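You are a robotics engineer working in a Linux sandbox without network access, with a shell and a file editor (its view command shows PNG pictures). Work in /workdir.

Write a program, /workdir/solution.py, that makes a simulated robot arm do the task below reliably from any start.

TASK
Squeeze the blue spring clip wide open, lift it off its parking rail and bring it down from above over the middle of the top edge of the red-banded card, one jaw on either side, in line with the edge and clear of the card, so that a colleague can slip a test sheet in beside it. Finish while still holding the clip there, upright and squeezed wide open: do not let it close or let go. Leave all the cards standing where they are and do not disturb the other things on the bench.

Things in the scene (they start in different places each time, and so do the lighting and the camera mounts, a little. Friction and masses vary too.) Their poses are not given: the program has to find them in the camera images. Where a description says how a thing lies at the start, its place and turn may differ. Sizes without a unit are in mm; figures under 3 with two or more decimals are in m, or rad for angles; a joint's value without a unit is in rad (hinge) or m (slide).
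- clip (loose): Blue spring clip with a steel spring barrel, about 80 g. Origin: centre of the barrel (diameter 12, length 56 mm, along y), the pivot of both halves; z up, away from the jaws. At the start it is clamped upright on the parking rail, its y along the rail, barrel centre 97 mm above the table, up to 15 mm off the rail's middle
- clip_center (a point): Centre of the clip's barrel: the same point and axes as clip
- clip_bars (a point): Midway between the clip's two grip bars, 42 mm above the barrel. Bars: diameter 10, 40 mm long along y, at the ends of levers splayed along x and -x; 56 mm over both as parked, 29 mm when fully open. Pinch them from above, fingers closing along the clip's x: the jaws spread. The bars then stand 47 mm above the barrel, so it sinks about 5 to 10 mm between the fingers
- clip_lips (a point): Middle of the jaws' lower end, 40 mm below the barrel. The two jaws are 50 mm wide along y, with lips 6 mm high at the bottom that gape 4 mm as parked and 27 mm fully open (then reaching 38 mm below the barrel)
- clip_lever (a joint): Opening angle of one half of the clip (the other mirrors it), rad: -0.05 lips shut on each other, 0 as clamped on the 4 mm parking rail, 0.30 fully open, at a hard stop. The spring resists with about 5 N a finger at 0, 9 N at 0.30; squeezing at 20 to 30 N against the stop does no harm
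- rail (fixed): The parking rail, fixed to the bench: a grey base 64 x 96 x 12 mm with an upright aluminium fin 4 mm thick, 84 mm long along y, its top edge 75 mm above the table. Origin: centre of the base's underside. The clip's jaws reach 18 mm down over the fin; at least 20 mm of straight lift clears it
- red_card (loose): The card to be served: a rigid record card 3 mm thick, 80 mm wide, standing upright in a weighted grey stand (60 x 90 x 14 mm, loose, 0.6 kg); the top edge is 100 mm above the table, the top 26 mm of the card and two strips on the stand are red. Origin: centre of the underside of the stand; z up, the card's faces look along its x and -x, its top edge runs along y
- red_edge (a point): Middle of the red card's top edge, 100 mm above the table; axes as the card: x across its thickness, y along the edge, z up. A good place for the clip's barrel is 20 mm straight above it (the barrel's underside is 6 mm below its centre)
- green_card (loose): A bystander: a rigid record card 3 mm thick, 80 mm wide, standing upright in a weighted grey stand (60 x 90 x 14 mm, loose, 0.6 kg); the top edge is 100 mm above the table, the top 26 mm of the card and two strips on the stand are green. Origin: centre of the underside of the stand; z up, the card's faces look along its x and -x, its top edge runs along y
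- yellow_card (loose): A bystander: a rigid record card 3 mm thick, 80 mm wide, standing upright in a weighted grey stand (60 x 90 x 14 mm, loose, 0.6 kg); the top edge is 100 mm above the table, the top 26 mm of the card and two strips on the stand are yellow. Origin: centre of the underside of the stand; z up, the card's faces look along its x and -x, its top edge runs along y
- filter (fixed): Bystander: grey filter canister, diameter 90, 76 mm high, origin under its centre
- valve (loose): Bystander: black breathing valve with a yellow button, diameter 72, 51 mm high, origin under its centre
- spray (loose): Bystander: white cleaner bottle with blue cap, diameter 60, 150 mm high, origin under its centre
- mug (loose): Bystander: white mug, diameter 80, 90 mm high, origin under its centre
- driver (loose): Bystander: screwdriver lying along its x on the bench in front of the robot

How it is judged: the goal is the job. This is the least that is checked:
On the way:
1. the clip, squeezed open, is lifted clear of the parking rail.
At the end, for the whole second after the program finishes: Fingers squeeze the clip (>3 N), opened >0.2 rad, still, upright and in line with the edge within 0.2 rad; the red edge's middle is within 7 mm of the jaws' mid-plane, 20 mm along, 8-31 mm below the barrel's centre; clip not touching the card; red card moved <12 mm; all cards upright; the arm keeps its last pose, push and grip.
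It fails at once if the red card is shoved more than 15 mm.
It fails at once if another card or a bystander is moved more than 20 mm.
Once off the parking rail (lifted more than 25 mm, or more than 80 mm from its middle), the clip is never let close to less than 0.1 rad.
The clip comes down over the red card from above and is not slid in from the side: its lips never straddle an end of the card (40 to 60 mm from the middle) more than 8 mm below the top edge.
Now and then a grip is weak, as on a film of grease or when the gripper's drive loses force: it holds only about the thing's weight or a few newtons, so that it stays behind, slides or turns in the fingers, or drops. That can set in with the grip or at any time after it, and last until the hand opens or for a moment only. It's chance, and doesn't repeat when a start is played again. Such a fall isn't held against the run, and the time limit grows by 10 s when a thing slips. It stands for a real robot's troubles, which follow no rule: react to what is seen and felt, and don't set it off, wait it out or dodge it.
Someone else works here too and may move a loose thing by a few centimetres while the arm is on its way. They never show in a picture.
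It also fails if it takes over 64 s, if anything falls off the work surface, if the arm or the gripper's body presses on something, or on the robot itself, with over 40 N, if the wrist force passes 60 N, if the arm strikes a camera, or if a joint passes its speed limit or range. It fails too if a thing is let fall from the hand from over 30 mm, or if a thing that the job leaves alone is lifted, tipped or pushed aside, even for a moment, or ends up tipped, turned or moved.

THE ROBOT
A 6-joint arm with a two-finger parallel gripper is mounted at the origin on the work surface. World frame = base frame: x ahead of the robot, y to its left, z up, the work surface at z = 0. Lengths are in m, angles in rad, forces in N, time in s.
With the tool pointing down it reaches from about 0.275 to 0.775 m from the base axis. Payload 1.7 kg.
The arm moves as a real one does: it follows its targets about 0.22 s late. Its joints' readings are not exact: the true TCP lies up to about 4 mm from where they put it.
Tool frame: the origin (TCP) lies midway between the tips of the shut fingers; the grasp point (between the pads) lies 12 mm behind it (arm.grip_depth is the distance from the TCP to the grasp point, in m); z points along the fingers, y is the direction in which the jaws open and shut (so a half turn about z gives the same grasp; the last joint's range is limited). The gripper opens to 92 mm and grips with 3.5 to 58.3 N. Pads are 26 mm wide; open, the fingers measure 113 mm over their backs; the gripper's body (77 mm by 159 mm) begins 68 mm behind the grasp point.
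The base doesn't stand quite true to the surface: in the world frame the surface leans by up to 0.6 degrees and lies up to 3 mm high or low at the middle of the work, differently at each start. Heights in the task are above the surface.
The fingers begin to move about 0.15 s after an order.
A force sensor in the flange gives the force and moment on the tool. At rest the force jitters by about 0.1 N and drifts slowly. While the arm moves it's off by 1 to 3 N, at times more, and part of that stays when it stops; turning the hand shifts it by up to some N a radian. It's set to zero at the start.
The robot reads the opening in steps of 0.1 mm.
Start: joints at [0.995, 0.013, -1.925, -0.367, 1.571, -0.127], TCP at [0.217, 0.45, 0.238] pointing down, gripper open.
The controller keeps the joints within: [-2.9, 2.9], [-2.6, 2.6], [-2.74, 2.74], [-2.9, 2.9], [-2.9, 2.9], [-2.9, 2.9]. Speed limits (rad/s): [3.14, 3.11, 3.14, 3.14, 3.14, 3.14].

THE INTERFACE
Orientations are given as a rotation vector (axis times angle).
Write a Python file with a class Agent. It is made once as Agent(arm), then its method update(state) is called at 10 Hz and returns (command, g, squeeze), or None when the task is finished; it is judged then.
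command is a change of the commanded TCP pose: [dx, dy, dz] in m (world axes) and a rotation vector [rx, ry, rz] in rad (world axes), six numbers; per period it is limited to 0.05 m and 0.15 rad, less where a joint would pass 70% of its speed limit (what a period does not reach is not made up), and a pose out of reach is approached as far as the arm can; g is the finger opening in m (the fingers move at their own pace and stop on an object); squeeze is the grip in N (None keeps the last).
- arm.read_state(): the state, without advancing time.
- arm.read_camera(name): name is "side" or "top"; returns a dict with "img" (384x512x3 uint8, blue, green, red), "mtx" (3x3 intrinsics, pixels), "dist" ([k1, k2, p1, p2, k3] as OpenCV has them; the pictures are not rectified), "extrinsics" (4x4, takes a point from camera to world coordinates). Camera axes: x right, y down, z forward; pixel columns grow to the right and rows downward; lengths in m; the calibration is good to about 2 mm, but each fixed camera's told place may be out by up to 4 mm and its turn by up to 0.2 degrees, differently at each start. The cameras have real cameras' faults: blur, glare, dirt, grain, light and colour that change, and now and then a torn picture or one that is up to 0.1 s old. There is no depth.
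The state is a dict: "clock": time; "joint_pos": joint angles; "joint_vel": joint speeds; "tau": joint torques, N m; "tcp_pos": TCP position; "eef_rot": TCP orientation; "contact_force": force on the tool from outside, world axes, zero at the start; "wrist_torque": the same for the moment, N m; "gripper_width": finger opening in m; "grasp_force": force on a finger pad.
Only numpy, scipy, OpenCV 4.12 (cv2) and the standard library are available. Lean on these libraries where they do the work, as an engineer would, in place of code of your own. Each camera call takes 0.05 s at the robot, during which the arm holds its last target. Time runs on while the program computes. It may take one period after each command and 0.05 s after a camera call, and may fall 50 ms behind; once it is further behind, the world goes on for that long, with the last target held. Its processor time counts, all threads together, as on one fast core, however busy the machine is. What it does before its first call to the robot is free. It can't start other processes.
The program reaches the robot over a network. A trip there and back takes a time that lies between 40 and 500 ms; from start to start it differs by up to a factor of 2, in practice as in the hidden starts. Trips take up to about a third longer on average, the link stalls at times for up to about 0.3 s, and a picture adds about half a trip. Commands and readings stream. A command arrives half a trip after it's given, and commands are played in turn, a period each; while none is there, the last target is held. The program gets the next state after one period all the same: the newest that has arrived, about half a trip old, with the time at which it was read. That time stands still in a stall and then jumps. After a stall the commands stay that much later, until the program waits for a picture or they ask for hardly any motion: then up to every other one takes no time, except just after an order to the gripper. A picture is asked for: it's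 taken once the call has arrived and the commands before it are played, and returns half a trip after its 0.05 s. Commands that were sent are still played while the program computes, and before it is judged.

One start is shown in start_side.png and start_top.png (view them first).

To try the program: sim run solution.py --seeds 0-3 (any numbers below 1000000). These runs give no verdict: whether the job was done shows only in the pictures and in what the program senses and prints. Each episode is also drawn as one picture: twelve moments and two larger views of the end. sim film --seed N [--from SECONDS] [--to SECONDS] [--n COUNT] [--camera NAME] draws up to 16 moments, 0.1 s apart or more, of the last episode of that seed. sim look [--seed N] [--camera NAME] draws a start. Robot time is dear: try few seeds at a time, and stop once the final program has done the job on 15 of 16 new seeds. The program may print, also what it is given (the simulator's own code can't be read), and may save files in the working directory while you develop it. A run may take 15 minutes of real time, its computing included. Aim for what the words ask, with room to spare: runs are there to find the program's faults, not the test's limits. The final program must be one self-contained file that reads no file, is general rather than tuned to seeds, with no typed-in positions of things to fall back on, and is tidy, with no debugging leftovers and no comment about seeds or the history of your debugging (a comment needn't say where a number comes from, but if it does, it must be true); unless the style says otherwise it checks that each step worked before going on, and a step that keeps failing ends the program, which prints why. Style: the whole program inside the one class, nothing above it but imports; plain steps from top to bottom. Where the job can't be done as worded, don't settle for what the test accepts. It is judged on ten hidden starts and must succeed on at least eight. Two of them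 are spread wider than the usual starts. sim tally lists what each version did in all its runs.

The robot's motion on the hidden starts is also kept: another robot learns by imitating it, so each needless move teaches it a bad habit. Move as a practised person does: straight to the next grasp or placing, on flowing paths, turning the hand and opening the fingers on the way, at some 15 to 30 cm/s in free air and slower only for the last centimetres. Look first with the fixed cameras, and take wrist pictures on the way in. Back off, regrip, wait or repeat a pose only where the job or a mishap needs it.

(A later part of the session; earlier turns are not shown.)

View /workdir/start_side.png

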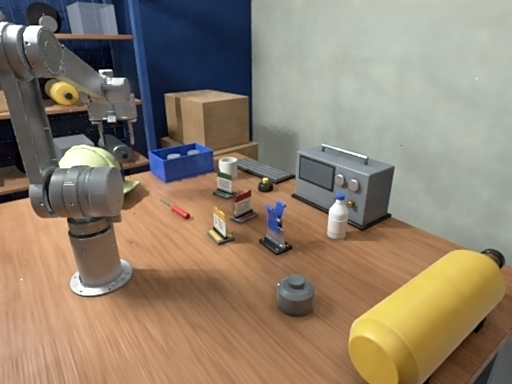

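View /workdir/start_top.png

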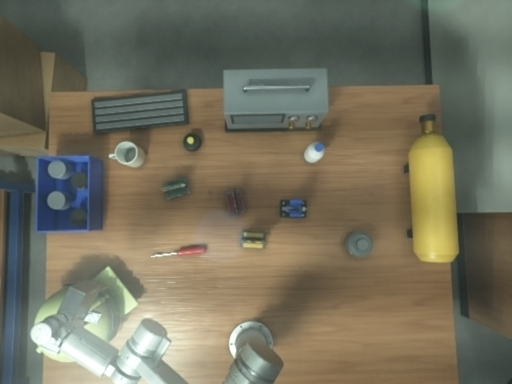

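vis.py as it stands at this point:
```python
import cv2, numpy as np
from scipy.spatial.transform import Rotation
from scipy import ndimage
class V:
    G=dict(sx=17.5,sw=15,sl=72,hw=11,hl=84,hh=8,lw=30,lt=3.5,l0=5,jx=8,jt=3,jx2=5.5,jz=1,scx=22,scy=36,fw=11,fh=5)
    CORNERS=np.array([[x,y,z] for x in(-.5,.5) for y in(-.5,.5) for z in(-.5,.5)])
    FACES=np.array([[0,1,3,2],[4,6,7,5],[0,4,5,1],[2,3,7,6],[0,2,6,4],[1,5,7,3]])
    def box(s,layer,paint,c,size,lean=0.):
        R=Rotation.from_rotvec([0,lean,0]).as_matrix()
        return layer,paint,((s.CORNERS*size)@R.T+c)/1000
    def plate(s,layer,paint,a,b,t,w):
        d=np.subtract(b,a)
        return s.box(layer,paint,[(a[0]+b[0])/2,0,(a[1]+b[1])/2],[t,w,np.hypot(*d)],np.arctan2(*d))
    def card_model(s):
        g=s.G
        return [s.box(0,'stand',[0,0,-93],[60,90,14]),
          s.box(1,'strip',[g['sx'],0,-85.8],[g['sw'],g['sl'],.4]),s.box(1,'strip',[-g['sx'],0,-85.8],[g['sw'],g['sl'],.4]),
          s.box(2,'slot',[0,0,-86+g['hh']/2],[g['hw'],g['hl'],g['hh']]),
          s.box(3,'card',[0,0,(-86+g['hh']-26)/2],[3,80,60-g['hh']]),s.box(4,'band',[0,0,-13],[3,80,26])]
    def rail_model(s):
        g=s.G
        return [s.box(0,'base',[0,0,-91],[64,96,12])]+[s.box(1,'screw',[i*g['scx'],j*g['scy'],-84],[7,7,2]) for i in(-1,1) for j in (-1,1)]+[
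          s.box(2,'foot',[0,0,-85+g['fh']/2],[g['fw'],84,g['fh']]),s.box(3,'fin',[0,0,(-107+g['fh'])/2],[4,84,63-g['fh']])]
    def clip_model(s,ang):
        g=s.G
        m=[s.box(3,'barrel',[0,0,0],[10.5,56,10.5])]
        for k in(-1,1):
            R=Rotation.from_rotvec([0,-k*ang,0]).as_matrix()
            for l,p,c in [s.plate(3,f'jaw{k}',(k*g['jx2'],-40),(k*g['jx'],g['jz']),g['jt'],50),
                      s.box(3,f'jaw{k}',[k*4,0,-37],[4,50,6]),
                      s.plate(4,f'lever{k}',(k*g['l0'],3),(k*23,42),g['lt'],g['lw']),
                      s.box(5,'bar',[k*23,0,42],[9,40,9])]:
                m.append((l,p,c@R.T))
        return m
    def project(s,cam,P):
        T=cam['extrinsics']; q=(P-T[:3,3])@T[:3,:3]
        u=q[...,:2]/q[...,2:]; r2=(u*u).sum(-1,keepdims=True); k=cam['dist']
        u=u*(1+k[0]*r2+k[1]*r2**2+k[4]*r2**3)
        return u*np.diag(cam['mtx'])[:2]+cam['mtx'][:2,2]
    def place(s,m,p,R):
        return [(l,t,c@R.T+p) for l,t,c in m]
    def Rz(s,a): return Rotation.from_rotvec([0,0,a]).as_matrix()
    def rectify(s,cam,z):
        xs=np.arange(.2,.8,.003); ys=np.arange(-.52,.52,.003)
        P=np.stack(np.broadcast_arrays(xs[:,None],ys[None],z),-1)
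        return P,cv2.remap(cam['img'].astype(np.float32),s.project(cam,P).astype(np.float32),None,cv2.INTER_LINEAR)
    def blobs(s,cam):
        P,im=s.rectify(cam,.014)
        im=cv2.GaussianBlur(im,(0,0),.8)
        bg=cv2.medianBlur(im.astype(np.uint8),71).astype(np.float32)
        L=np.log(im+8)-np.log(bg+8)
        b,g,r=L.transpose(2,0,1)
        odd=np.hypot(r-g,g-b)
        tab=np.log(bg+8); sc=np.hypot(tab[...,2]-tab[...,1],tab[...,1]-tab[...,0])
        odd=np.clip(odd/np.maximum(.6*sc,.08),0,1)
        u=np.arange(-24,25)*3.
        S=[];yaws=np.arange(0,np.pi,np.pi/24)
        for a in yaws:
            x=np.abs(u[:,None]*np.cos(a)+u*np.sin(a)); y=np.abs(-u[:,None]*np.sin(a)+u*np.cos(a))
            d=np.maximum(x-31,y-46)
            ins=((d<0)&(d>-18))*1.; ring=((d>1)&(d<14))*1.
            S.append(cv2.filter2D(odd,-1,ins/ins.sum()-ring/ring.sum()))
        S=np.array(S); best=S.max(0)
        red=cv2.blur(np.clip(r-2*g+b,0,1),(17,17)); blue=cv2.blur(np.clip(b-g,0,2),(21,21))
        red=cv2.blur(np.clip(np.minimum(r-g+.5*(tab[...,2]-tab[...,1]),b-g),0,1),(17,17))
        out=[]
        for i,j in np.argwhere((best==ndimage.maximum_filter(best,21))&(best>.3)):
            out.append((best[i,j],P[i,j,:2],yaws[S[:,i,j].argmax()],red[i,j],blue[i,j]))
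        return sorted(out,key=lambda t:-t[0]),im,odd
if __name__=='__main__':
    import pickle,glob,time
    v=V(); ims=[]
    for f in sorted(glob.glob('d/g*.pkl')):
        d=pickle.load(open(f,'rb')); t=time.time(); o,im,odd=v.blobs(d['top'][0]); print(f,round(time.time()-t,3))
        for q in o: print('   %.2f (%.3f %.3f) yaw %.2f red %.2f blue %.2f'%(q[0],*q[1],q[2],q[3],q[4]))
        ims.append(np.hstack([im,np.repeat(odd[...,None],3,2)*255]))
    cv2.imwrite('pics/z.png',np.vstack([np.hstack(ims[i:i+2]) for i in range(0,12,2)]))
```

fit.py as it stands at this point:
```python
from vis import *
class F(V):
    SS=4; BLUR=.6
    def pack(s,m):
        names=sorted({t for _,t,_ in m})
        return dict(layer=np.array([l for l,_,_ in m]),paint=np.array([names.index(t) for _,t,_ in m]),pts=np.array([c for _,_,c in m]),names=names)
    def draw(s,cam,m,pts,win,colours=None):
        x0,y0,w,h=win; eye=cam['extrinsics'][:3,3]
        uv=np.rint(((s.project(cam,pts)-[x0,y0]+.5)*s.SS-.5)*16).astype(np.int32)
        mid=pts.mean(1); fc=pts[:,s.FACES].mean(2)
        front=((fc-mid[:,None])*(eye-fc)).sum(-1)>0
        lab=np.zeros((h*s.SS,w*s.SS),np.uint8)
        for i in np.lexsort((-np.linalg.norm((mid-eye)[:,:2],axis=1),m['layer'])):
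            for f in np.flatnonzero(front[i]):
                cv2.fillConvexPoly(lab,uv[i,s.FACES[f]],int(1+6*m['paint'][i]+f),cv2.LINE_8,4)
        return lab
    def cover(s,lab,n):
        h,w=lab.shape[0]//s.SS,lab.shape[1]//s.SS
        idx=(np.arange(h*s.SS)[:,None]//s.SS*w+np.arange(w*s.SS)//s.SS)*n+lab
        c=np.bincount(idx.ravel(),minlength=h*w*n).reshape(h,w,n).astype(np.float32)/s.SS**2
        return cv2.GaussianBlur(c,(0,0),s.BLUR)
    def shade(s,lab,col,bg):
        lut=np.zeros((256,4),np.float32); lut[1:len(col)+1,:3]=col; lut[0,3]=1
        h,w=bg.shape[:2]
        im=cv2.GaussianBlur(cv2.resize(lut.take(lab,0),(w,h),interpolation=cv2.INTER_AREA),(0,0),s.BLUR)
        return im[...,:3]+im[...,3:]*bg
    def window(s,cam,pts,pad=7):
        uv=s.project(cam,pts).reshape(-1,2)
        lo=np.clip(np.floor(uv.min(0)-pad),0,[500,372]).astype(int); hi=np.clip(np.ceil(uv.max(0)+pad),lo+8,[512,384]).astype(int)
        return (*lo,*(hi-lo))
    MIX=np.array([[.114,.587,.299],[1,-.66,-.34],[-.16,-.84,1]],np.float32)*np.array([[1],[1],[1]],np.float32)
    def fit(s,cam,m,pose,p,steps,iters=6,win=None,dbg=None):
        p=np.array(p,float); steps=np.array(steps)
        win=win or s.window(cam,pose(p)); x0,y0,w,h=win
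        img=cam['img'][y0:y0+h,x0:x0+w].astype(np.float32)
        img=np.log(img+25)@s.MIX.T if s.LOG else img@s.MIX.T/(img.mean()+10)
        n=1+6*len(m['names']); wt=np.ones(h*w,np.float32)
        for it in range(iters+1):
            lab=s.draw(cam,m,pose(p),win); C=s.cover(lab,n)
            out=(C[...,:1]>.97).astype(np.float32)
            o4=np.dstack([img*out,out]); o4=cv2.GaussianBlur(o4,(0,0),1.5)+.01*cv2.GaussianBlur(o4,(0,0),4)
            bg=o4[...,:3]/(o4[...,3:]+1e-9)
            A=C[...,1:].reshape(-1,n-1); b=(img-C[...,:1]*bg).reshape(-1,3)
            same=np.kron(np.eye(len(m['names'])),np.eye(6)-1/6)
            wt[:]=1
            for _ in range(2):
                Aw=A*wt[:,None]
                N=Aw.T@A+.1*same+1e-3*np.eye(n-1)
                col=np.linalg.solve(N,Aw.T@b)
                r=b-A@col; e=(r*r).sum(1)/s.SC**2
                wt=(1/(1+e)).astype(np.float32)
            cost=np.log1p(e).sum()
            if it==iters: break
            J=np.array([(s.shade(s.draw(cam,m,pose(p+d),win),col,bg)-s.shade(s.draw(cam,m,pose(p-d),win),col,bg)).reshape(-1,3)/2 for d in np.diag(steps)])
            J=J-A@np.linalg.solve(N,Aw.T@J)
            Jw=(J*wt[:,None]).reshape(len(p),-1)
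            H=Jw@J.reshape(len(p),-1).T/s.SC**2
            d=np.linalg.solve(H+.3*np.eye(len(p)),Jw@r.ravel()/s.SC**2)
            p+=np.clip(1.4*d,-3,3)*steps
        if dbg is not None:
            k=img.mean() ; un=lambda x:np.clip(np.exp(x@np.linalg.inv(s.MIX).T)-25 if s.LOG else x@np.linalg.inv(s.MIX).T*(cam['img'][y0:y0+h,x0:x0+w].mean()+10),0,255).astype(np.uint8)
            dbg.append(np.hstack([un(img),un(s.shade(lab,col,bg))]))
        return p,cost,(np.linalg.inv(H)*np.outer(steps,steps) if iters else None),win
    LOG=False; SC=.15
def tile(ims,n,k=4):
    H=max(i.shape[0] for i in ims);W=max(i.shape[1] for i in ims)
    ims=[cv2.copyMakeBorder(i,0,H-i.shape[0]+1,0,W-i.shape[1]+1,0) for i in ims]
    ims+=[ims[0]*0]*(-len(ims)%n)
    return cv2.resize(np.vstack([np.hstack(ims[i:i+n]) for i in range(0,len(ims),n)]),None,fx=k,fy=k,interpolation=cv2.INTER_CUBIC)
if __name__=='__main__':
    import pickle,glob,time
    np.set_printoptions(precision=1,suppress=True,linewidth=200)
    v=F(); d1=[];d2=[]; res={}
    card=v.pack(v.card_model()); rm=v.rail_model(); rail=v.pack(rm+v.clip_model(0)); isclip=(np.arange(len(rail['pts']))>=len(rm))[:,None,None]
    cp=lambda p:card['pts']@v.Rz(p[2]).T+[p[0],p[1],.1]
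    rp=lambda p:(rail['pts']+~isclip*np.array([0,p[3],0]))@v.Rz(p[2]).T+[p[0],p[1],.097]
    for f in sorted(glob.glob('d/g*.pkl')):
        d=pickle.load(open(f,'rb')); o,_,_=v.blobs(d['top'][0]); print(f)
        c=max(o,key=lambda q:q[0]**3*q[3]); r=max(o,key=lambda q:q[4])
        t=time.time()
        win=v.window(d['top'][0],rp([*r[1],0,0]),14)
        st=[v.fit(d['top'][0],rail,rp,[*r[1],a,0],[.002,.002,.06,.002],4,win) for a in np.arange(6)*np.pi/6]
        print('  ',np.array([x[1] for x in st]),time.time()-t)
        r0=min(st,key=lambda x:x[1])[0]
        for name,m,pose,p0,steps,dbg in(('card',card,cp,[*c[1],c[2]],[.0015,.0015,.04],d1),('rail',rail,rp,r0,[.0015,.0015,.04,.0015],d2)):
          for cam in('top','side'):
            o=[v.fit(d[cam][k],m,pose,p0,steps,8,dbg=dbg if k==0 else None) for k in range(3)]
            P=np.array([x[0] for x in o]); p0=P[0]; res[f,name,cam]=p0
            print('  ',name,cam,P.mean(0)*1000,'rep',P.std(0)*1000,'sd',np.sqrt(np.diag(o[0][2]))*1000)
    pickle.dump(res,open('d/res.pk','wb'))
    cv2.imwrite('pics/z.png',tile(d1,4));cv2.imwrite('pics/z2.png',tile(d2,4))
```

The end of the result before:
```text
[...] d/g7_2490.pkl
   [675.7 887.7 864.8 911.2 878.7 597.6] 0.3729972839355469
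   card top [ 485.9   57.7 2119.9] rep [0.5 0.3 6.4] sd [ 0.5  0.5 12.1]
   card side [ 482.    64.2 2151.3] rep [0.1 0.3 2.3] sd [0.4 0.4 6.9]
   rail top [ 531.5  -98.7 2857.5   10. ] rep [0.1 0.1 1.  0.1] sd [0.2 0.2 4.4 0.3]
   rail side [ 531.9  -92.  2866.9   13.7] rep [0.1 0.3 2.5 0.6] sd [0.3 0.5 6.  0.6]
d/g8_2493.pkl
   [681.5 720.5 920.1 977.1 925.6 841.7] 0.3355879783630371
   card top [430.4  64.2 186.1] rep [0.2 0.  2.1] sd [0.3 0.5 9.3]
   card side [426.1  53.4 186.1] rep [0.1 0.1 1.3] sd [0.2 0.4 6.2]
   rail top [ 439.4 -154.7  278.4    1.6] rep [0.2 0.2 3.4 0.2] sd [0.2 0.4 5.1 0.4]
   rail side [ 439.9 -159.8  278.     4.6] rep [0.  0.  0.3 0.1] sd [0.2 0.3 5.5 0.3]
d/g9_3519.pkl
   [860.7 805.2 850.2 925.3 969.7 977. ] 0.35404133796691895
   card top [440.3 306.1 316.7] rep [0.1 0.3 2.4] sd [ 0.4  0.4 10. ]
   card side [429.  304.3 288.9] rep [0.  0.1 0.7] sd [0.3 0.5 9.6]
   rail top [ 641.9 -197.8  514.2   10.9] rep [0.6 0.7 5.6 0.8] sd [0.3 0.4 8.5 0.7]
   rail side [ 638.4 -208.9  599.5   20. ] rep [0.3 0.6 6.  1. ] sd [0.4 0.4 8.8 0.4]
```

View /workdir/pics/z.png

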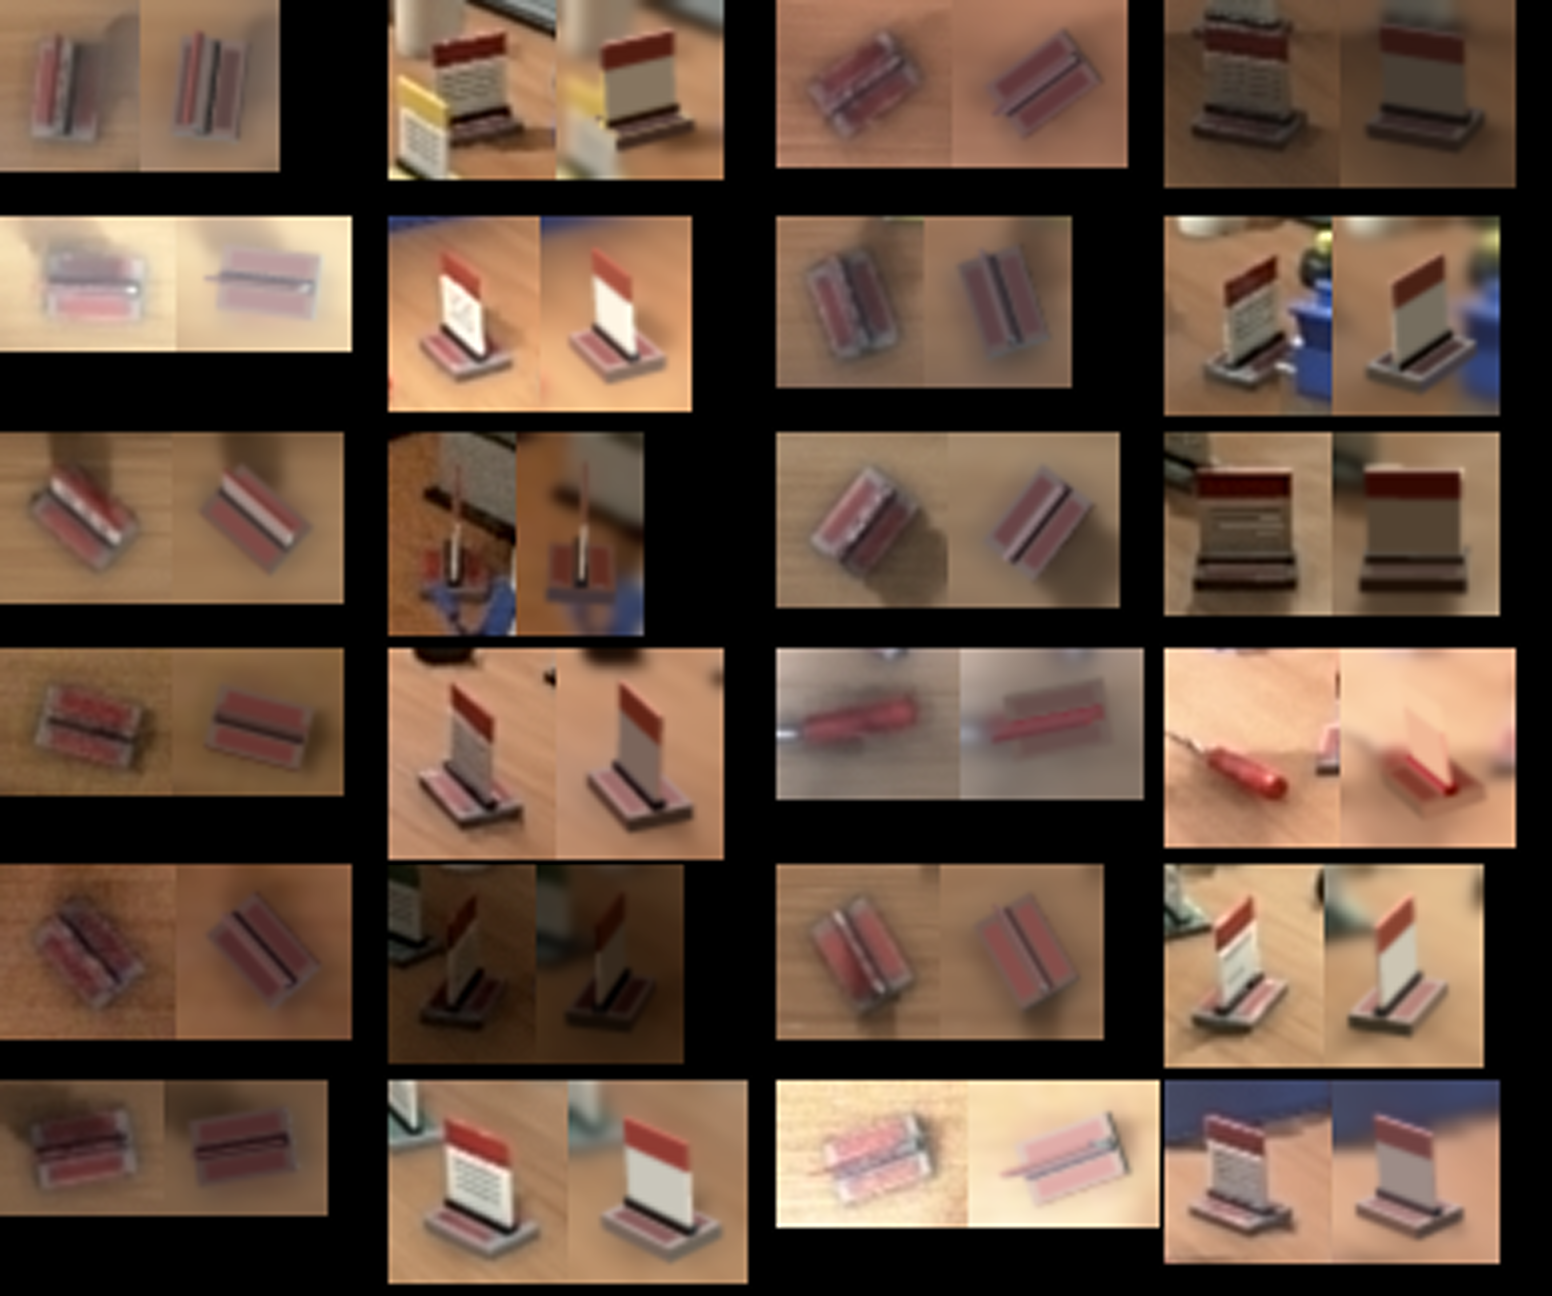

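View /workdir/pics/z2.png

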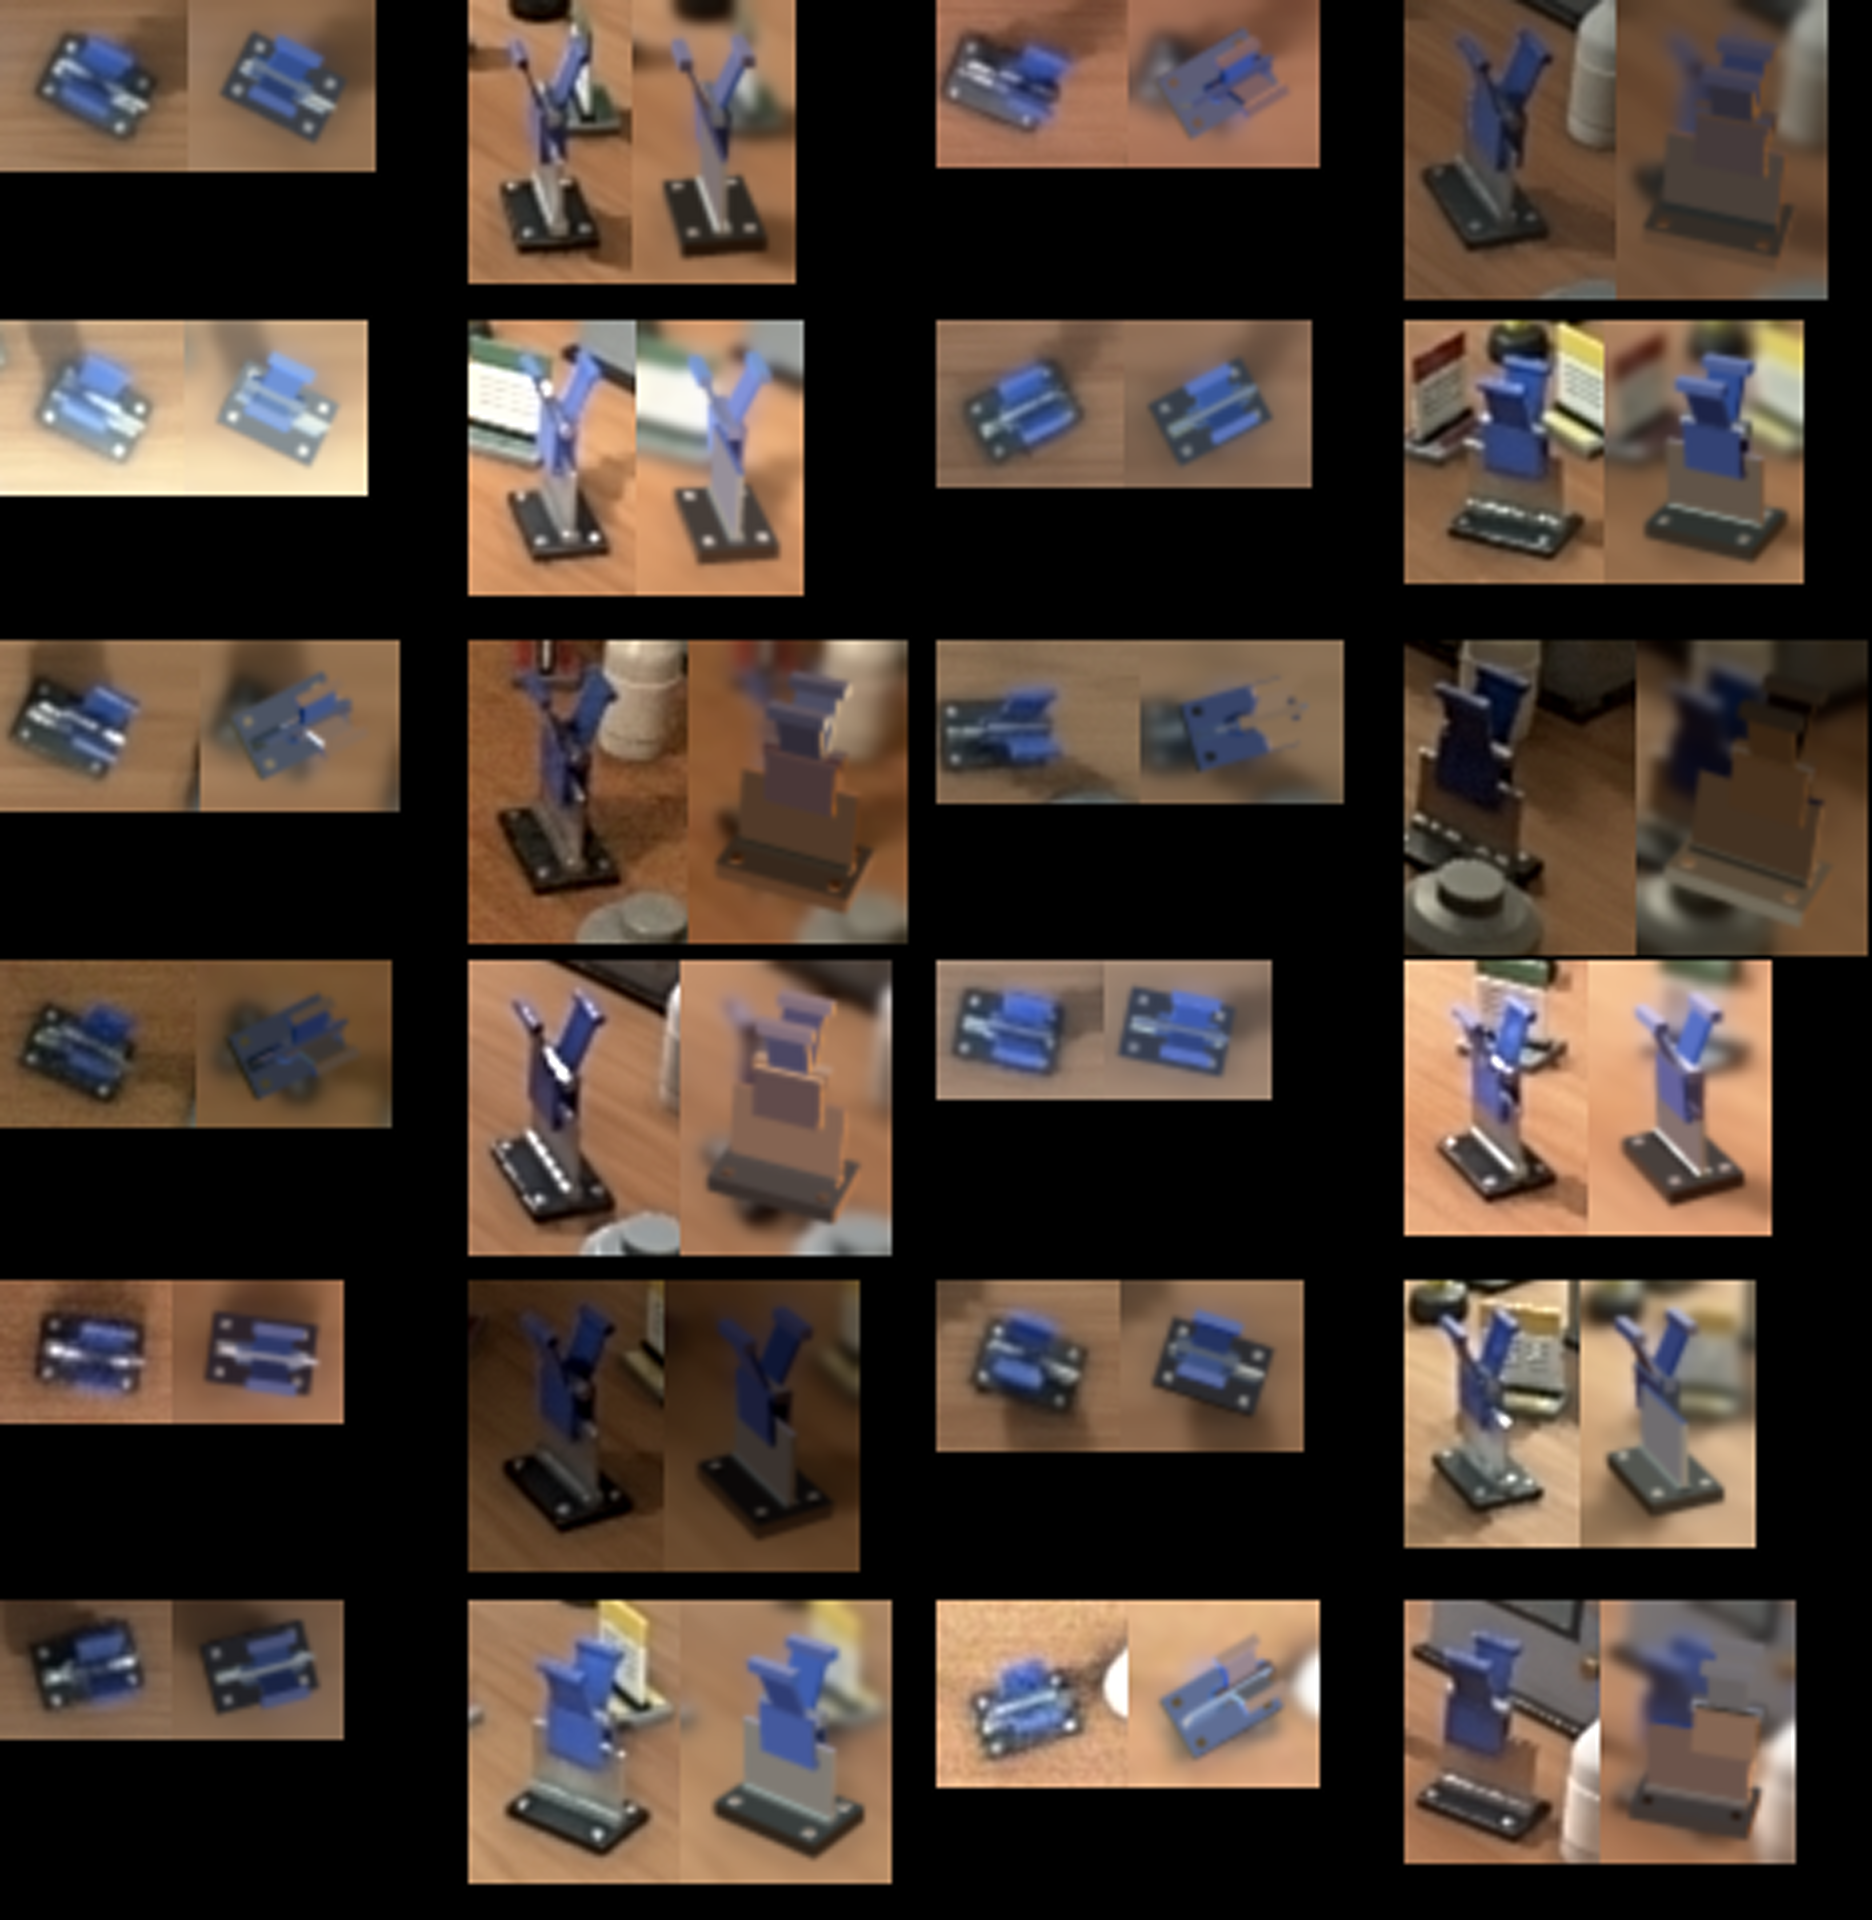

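```bash
cd /workdir; sed -i "s/s.box(1,'strip',\[-g/s.box(1,'strip2',[-g/" vis.py; cat > co.py <<'E'
from fit import *
class C(F):
    TINT=dict(strip=(.1,.28),band=(.5,.3),jaw=(-.55,.9),lever=(-.55,.9),bar=(-.55,.9))
    def chroma(s,cam):
        L=np.log(cv2.GaussianBlur(cam['img'].astype(np.float32),(0,0),.6)+15)
        c=np.dstack([L[...,2]-L[...,1],L[...,0]-L[...,1]])
        return c
    def unproject(s,cam,uv,z):
        r=np.append(cv2.undistortPoints(np.float64([[uv]]),cam['mtx'],cam['dist']).ravel(),1); T=cam['extrinsics']
        r=T[:3,:3]@r
        return T[:3,3]+r*(z-T[2,3])/r[2]
    def match(s,cam,m,pts,at,reach):
        win=s.window(cam,pts,4); x0,y0,w,h=win
        col=np.repeat([s.TINT.get(n.rstrip('-12'),(-.3,.28))+(0,) for n in m['names']],6,0)
        t=s.shade(s.draw(cam,m,pts,win),col,np.zeros((h,w,3),np.float32))[...,:2]
        xa,ya=max(x0-reach,0),max(y0-reach,0)
        sc=cv2.matchTemplate(cam['chroma'][ya:y0+h+reach,xa:x0+w+reach],np.ascontiguousarray(t),cv2.TM_CCOEFF_NORMED)
        _,best,_,(i,j)=cv2.minMaxLoc(sc)
        return best,s.unproject(cam,s.project(cam,at)+[xa+i-x0,ya+j-y0],at[2])
    def spots(s,cam,kind,z):
        xs=np.arange(.15,.8,.004); ys=np.arange(-.55,.55,.004)
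        P=np.stack(np.broadcast_arrays(xs[:,None],ys[None],z),-1)
        c=cv2.remap(cam['chroma'],s.project(cam,P).astype(np.float32),None,cv2.INTER_LINEAR)
        c=c-np.median(c,(0,1))
        f=np.minimum(c[...,0]+.2,c[...,1]) if kind=='red' else c[...,1]
        f=cv2.GaussianBlur(np.maximum(f,0),(0,0),4); f=f-cv2.GaussianBlur(f,(0,0),12)
        pk=np.argwhere(f==ndimage.maximum_filter(f,15))
        pk=pk[np.argsort(-f[tuple(pk.T)])[:4]]
        return P[tuple(pk.T)],f[tuple(pk.T)]
def models(v):
    card=v.pack(v.card_model()); rm=v.rail_model(); rail=v.pack(rm+v.clip_model(0)); isclip=(np.arange(len(rail['pts']))>=len(rm))[:,None,None]
    cp=lambda p:card['pts']@v.Rz(p[2]).T+[p[0],p[1],.1]
    rp=lambda p:(rail['pts']+~isclip*np.array([0,p[3],0]))@v.Rz(p[2]).T+[p[0],p[1],.097]
    return card,cp,rail,rp
if __name__=='__main__':
    import pickle,glob,time
    np.set_printoptions(precision=1,suppress=True,linewidth=200)
    v=C(); d1=[];d2=[]; res={}
    card,cp,rail,rp=models(v)
    for f in sorted(glob.glob('d/g*.pkl')):
        d=pickle.load(open(f,'rb')); print(f)
        for c in('top','side'): d[c][0]['chroma']=v.chroma(d[c][0])
        top=d['top'][0]
        for name,m,pose,kind,z,zr,steps,dbg in(('card',card,cp,'red',.02,.1,[.0015,.0015,.04],d1),('rail',rail,rp,'blue',.1,.097,[.0015,.0015,.04,.0015],d2)):
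          t=time.time(); o=[]
          for P,amp in zip(*v.spots(top,kind,z)):
            at=np.array([*P[:2],zr])
            o.append(max([(*v.match(top,m,pose([*P[:2],a,0]),at,8),a) for a in np.arange(18)*np.pi/18],key=lambda x:x[0])+(amp,))
          print('  ',name,' '.join('%.2f(%.2f)'%(x[0],x[3]) for x in o),round(time.time()-t,2))
          b=max(o,key=lambda x:x[0]); p0=[*b[1][:2],b[2],0][:len(steps)]
          for cam in('top','side'):
            if cam=='side':
                sc,q=v.match(d[cam][0],m,pose(p0),np.array([*p0[:2],zr]),4); pt=p0.copy(); p0=p0.copy(); p0[:2]=q[:2]
            o=[v.fit(d[cam][k],m,pose,p0,steps,8,dbg=dbg if k==0 else None) for k in range(3)]
            P=np.array([x[0] for x in o]); p0=P[0]; res[f,name,cam]=p0
            if cam=='side':
                r=p0[:2]-d[cam][0]['extrinsics'][:2,3]; r/=np.linalg.norm(r); e=(p0-pt)*1000
                print('      side-top h %.1f d %.1f'%(e[0]*r[1]-e[1]*r[0],e[:2]@r),e[2:],'ncc %.2f'%sc,'rep',P.std(0)*1000)
            else: print('      top',p0*1000,'rep',P.std(0)*1000)
    pickle.dump(res,open('d/res.pk','wb'))
    cv2.imwrite('pics/z.png',tile(d1,4));cv2.imwrite('pics/z2.png',tile(d2,4))
E
OMP_NUM_THREADS=1 python co.py
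```

View /workdir/pics/z2.png

```text
d/g0_867.pkl
   card 0.34(0.08) 0.77(0.08) 0.16(0.04) 0.34(0.04) 0.14
      top [ 578.6  174.5 1458.8] rep [0.1 0.  0.2]
      side-top h -3.7 d 0.1 [72.9] ncc 0.51 rep [0.1 0.  1.1]
   rail 0.93(0.42) 0.37(0.30) 0.75(0.27) 0.51(0.21) 0.15
      top [ 479.9 -146.9 2656.    11.1] rep [0.1 0.1 0.1 0.2]
      side-top h -0.8 d -5.7 [ 1.9 -0.6] ncc 0.70 rep [0.2 0.2 0.8 0.3]
d/g10_3613.pkl
   card 0.81(0.13) 0.26(0.07) 0.17(0.06) 0.24(0.05) 0.08
      top [427.2 118.7 659.5] rep [0.2 0.2 1.7]
      side-top h -3.6 d 13.0 [-32.7] ncc 0.75 rep [0.  0.  2.2]
   rail 0.94(0.42) 0.58(0.39) 0.37(0.33) 0.83(0.27) 0.14
      top [ 513.2 -284.9 2770.9   -7.7] rep [0.2 0.6 1.9 1.3]
      side-top h -1.3 d 2.1 [21.4 -5.1] ncc 0.91 rep [0.1 0.1 1.5 0.1]
d/g11_3718.pkl
   card 0.75(0.12) 0.42(0.06) 0.58(0.05) 0.57(0.05) 0.11
      top [ 411.5  190.7 3057.2] rep [0.3 0.5 2. ]
      side-top h 3.2 d 0.4 [23.9] ncc 0.81 rep [0.1 0.1 1.5]
   rail 0.90(0.27) 0.59(0.26) 0.43(0.18) 0.78(0.13) 0.14
      top [ 549.5 -160.6 2678.    13.7] rep [0.1 0.4 2.4 0.4]
      side-top h 5.2 d 4.1 [-19.8  -1.5] ncc 0.61 rep [0.3 0.4 2.5 0.7]
d/g1_1258.pkl
   card 0.81(0.12) 0.38(0.07) 0.15(0.05) 0.12(0.04) 0.14
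      top [ 539.7   82.7 1878.7] rep [0.2 0.1 0.6]
      side-top h -4.9 d -26.9 [76.6] ncc 0.33 rep [0.1 0.1 3. ]
   rail 0.94(0.38) 0.57(0.37) 0.36(0.33) 0.82(0.25) 0.15
      top [487.1 -91.  460.5   2.9] rep [0.  0.1 0.1 0.1]
      side-top h 9.8 d -9.3 [-21.2   0.8] ncc 0.81 rep [0.  0.  1.6 0.1]
d/g2_1259.pkl
   card 0.75(0.13) 0.30(0.07) 0.14(0.04) 0.09(0.03) 0.11
      top [ 675.3  -74.5 2420.5] rep [0.4 0.1 1.1]
      side-top h 1.4 d -14.1 [-27.] ncc 0.26 rep [2.3 2.6 3.9]
   rail 0.93(0.37) 0.60(0.36) 0.37(0.31) 0.83(0.26) 0.13
      top [ 487.4 -299.2 2720.    -1. ] rep [0.  0.  1.2 0. ]
      side-top h 2.7 d 1.8 [-0.3 -6.4] ncc 0.72 rep [0.3 0.2 1.7 0.2]
d/g3_1257.pkl
   card 0.71(0.14) 0.26(0.07) 0.19(0.06) 0.42(0.04) 0.1
      top [445.5  29.8 921.5] rep [0.3 0.3 2.8]
      side-top h 0.8 d -10.0 [-7.8] ncc 0.60 rep [0.  0.  3.8]
   rail 0.92(0.36) 0.39(0.31) 0.64(0.27) 0.77(0.26) 0.14
      top [ 538.1 -354.4   48.     0.6] rep [0.1 0.1 2.8 0.1]
      side-top h 0.2 d -10.1 [-5.7  1. ] ncc 0.77 rep [0.  0.  1.7 0. ]
d/g4_1255.pkl
   card 0.72(0.19) 0.33(0.09) 0.20(0.05) 0.28(0.05) 0.11
      top [ 558.   -66.4 2902.6] rep [0.1 0.2 1.8]
      side-top h -1.8 d 1.2 [-21.9] ncc 0.69 rep [0.  0.  0.5]
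   rail 0.92(0.45) 0.55(0.38) 0.39(0.37) 0.82(0.31) 0.13
      top [ 517.5 -279.7 2727.     6.6] rep [0.1 0.3 2.  0.3]
      side-top h -3.2 d -4.2 [-6.1 -1.2] ncc 0.76 rep [0.1 0.1 0.4 0.1]
d/g5_2382.pkl
   card 0.81(0.08) 0.27(0.06) 0.38(0.04) 0.12(0.03) 0.11
      top [ 404.9  196.7 2514.8] rep [0.1 0.4 4.1]
      side-top h -2.5 d -18.4 [9.1] ncc 0.34 rep [0.2 0.3 1.9]
   rail 0.95(0.39) 0.61(0.32) 0.82(0.23) 0.44(0.19) 0.15
      top [ 467.5 -107.3 2916.2   -3.4] rep [0.  0.  1.2 0. ]
      side-top h 1.9 d 0.0 [-5.3 -0.2] ncc 0.76 rep [0.1 0.1 1.3 0. ]
d/g6_2487.pkl
   card 0.76(0.17) 0.29(0.09) 0.18(0.05) 0.15(0.05) 0.11
      top [ 482.    94.7 2319.6] rep [0.6 0.3 7.7]
      side-top h -0.1 d 9.6 [-9.9] ncc 0.49 rep [0.1 0.  0.4]
   rail 0.91(0.43) 0.59(0.41) 0.34(0.36) 0.84(0.30) 0.14
      top [ 424.7 -175.1 3012.6    2.4] rep [0.  0.1 1.  0.1]
      side-top h 0.6 d 13.7 [ 1.9 -0.2] ncc 0.90 rep [0.  0.1 0.5 0.1]
d/g7_2490.pkl
   card 0.69(0.14) 0.27(0.07) 0.23(0.04) 0.27(0.04) 0.11
      top [ 484.5   55.8 2120.9] rep [0.4 0.2 5.6]
      side-top h -6.5 d 6.4 [31.8] ncc 0.71 rep [0.  0.  0.9]
   rail 0.92(0.41) 0.61(0.38) 0.41(0.36) 0.84(0.29) 0.14
      top [ 531.6  -98.5 2856.    10.2] rep [0.  0.1 1.  0.1]
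      side-top h -4.0 d 4.3 [-2.2  2.6] ncc 0.73 rep [0.3 0.4 5.  0.5]
d/g8_2493.pkl
   card 0.68(0.18) 0.30(0.07) 0.24(0.03) 0.39(0.03) 0.12
      top [429.1  64.3 186.3] rep [0.  0.  2.2]
      side-top h 2.6 d -10.7 [-0.] ncc 0.83 rep [0.1 0.2 0.8]
   rail 0.64(0.40) 0.45(0.38) 0.94(0.38) 0.81(0.26) 0.13
      top [ 440.2 -154.8  287.     2.2] rep [0.1 0.3 1.1 0.2]
      side-top h 2.7 d -4.1 [-10.6   0.4] ncc 0.90 rep [0.  0.  0.2 0. ]
d/g9_3519.pkl
   card 0.68(0.10) 0.32(0.07) 0.29(0.06) 0.34(0.05) 0.11
      top [440.5 306.6 308.6] rep [0.1 0.3 3.9]
      side-top h -8.4 d -19.1 [-42.3] ncc 0.21 rep [0.2 0.4 1. ]
   rail 0.91(0.34) 0.56(0.32) 0.77(0.22) 0.37(0.22) 0.14
      top [ 623.2 -172.5  277.7  -12.6] rep [0.1 0.1 0.8 0.1]
      side-top h -5.4 d -10.1 [-2.7  2.1] ncc 0.70 rep [0.1 0.1 3.  0.1]
```

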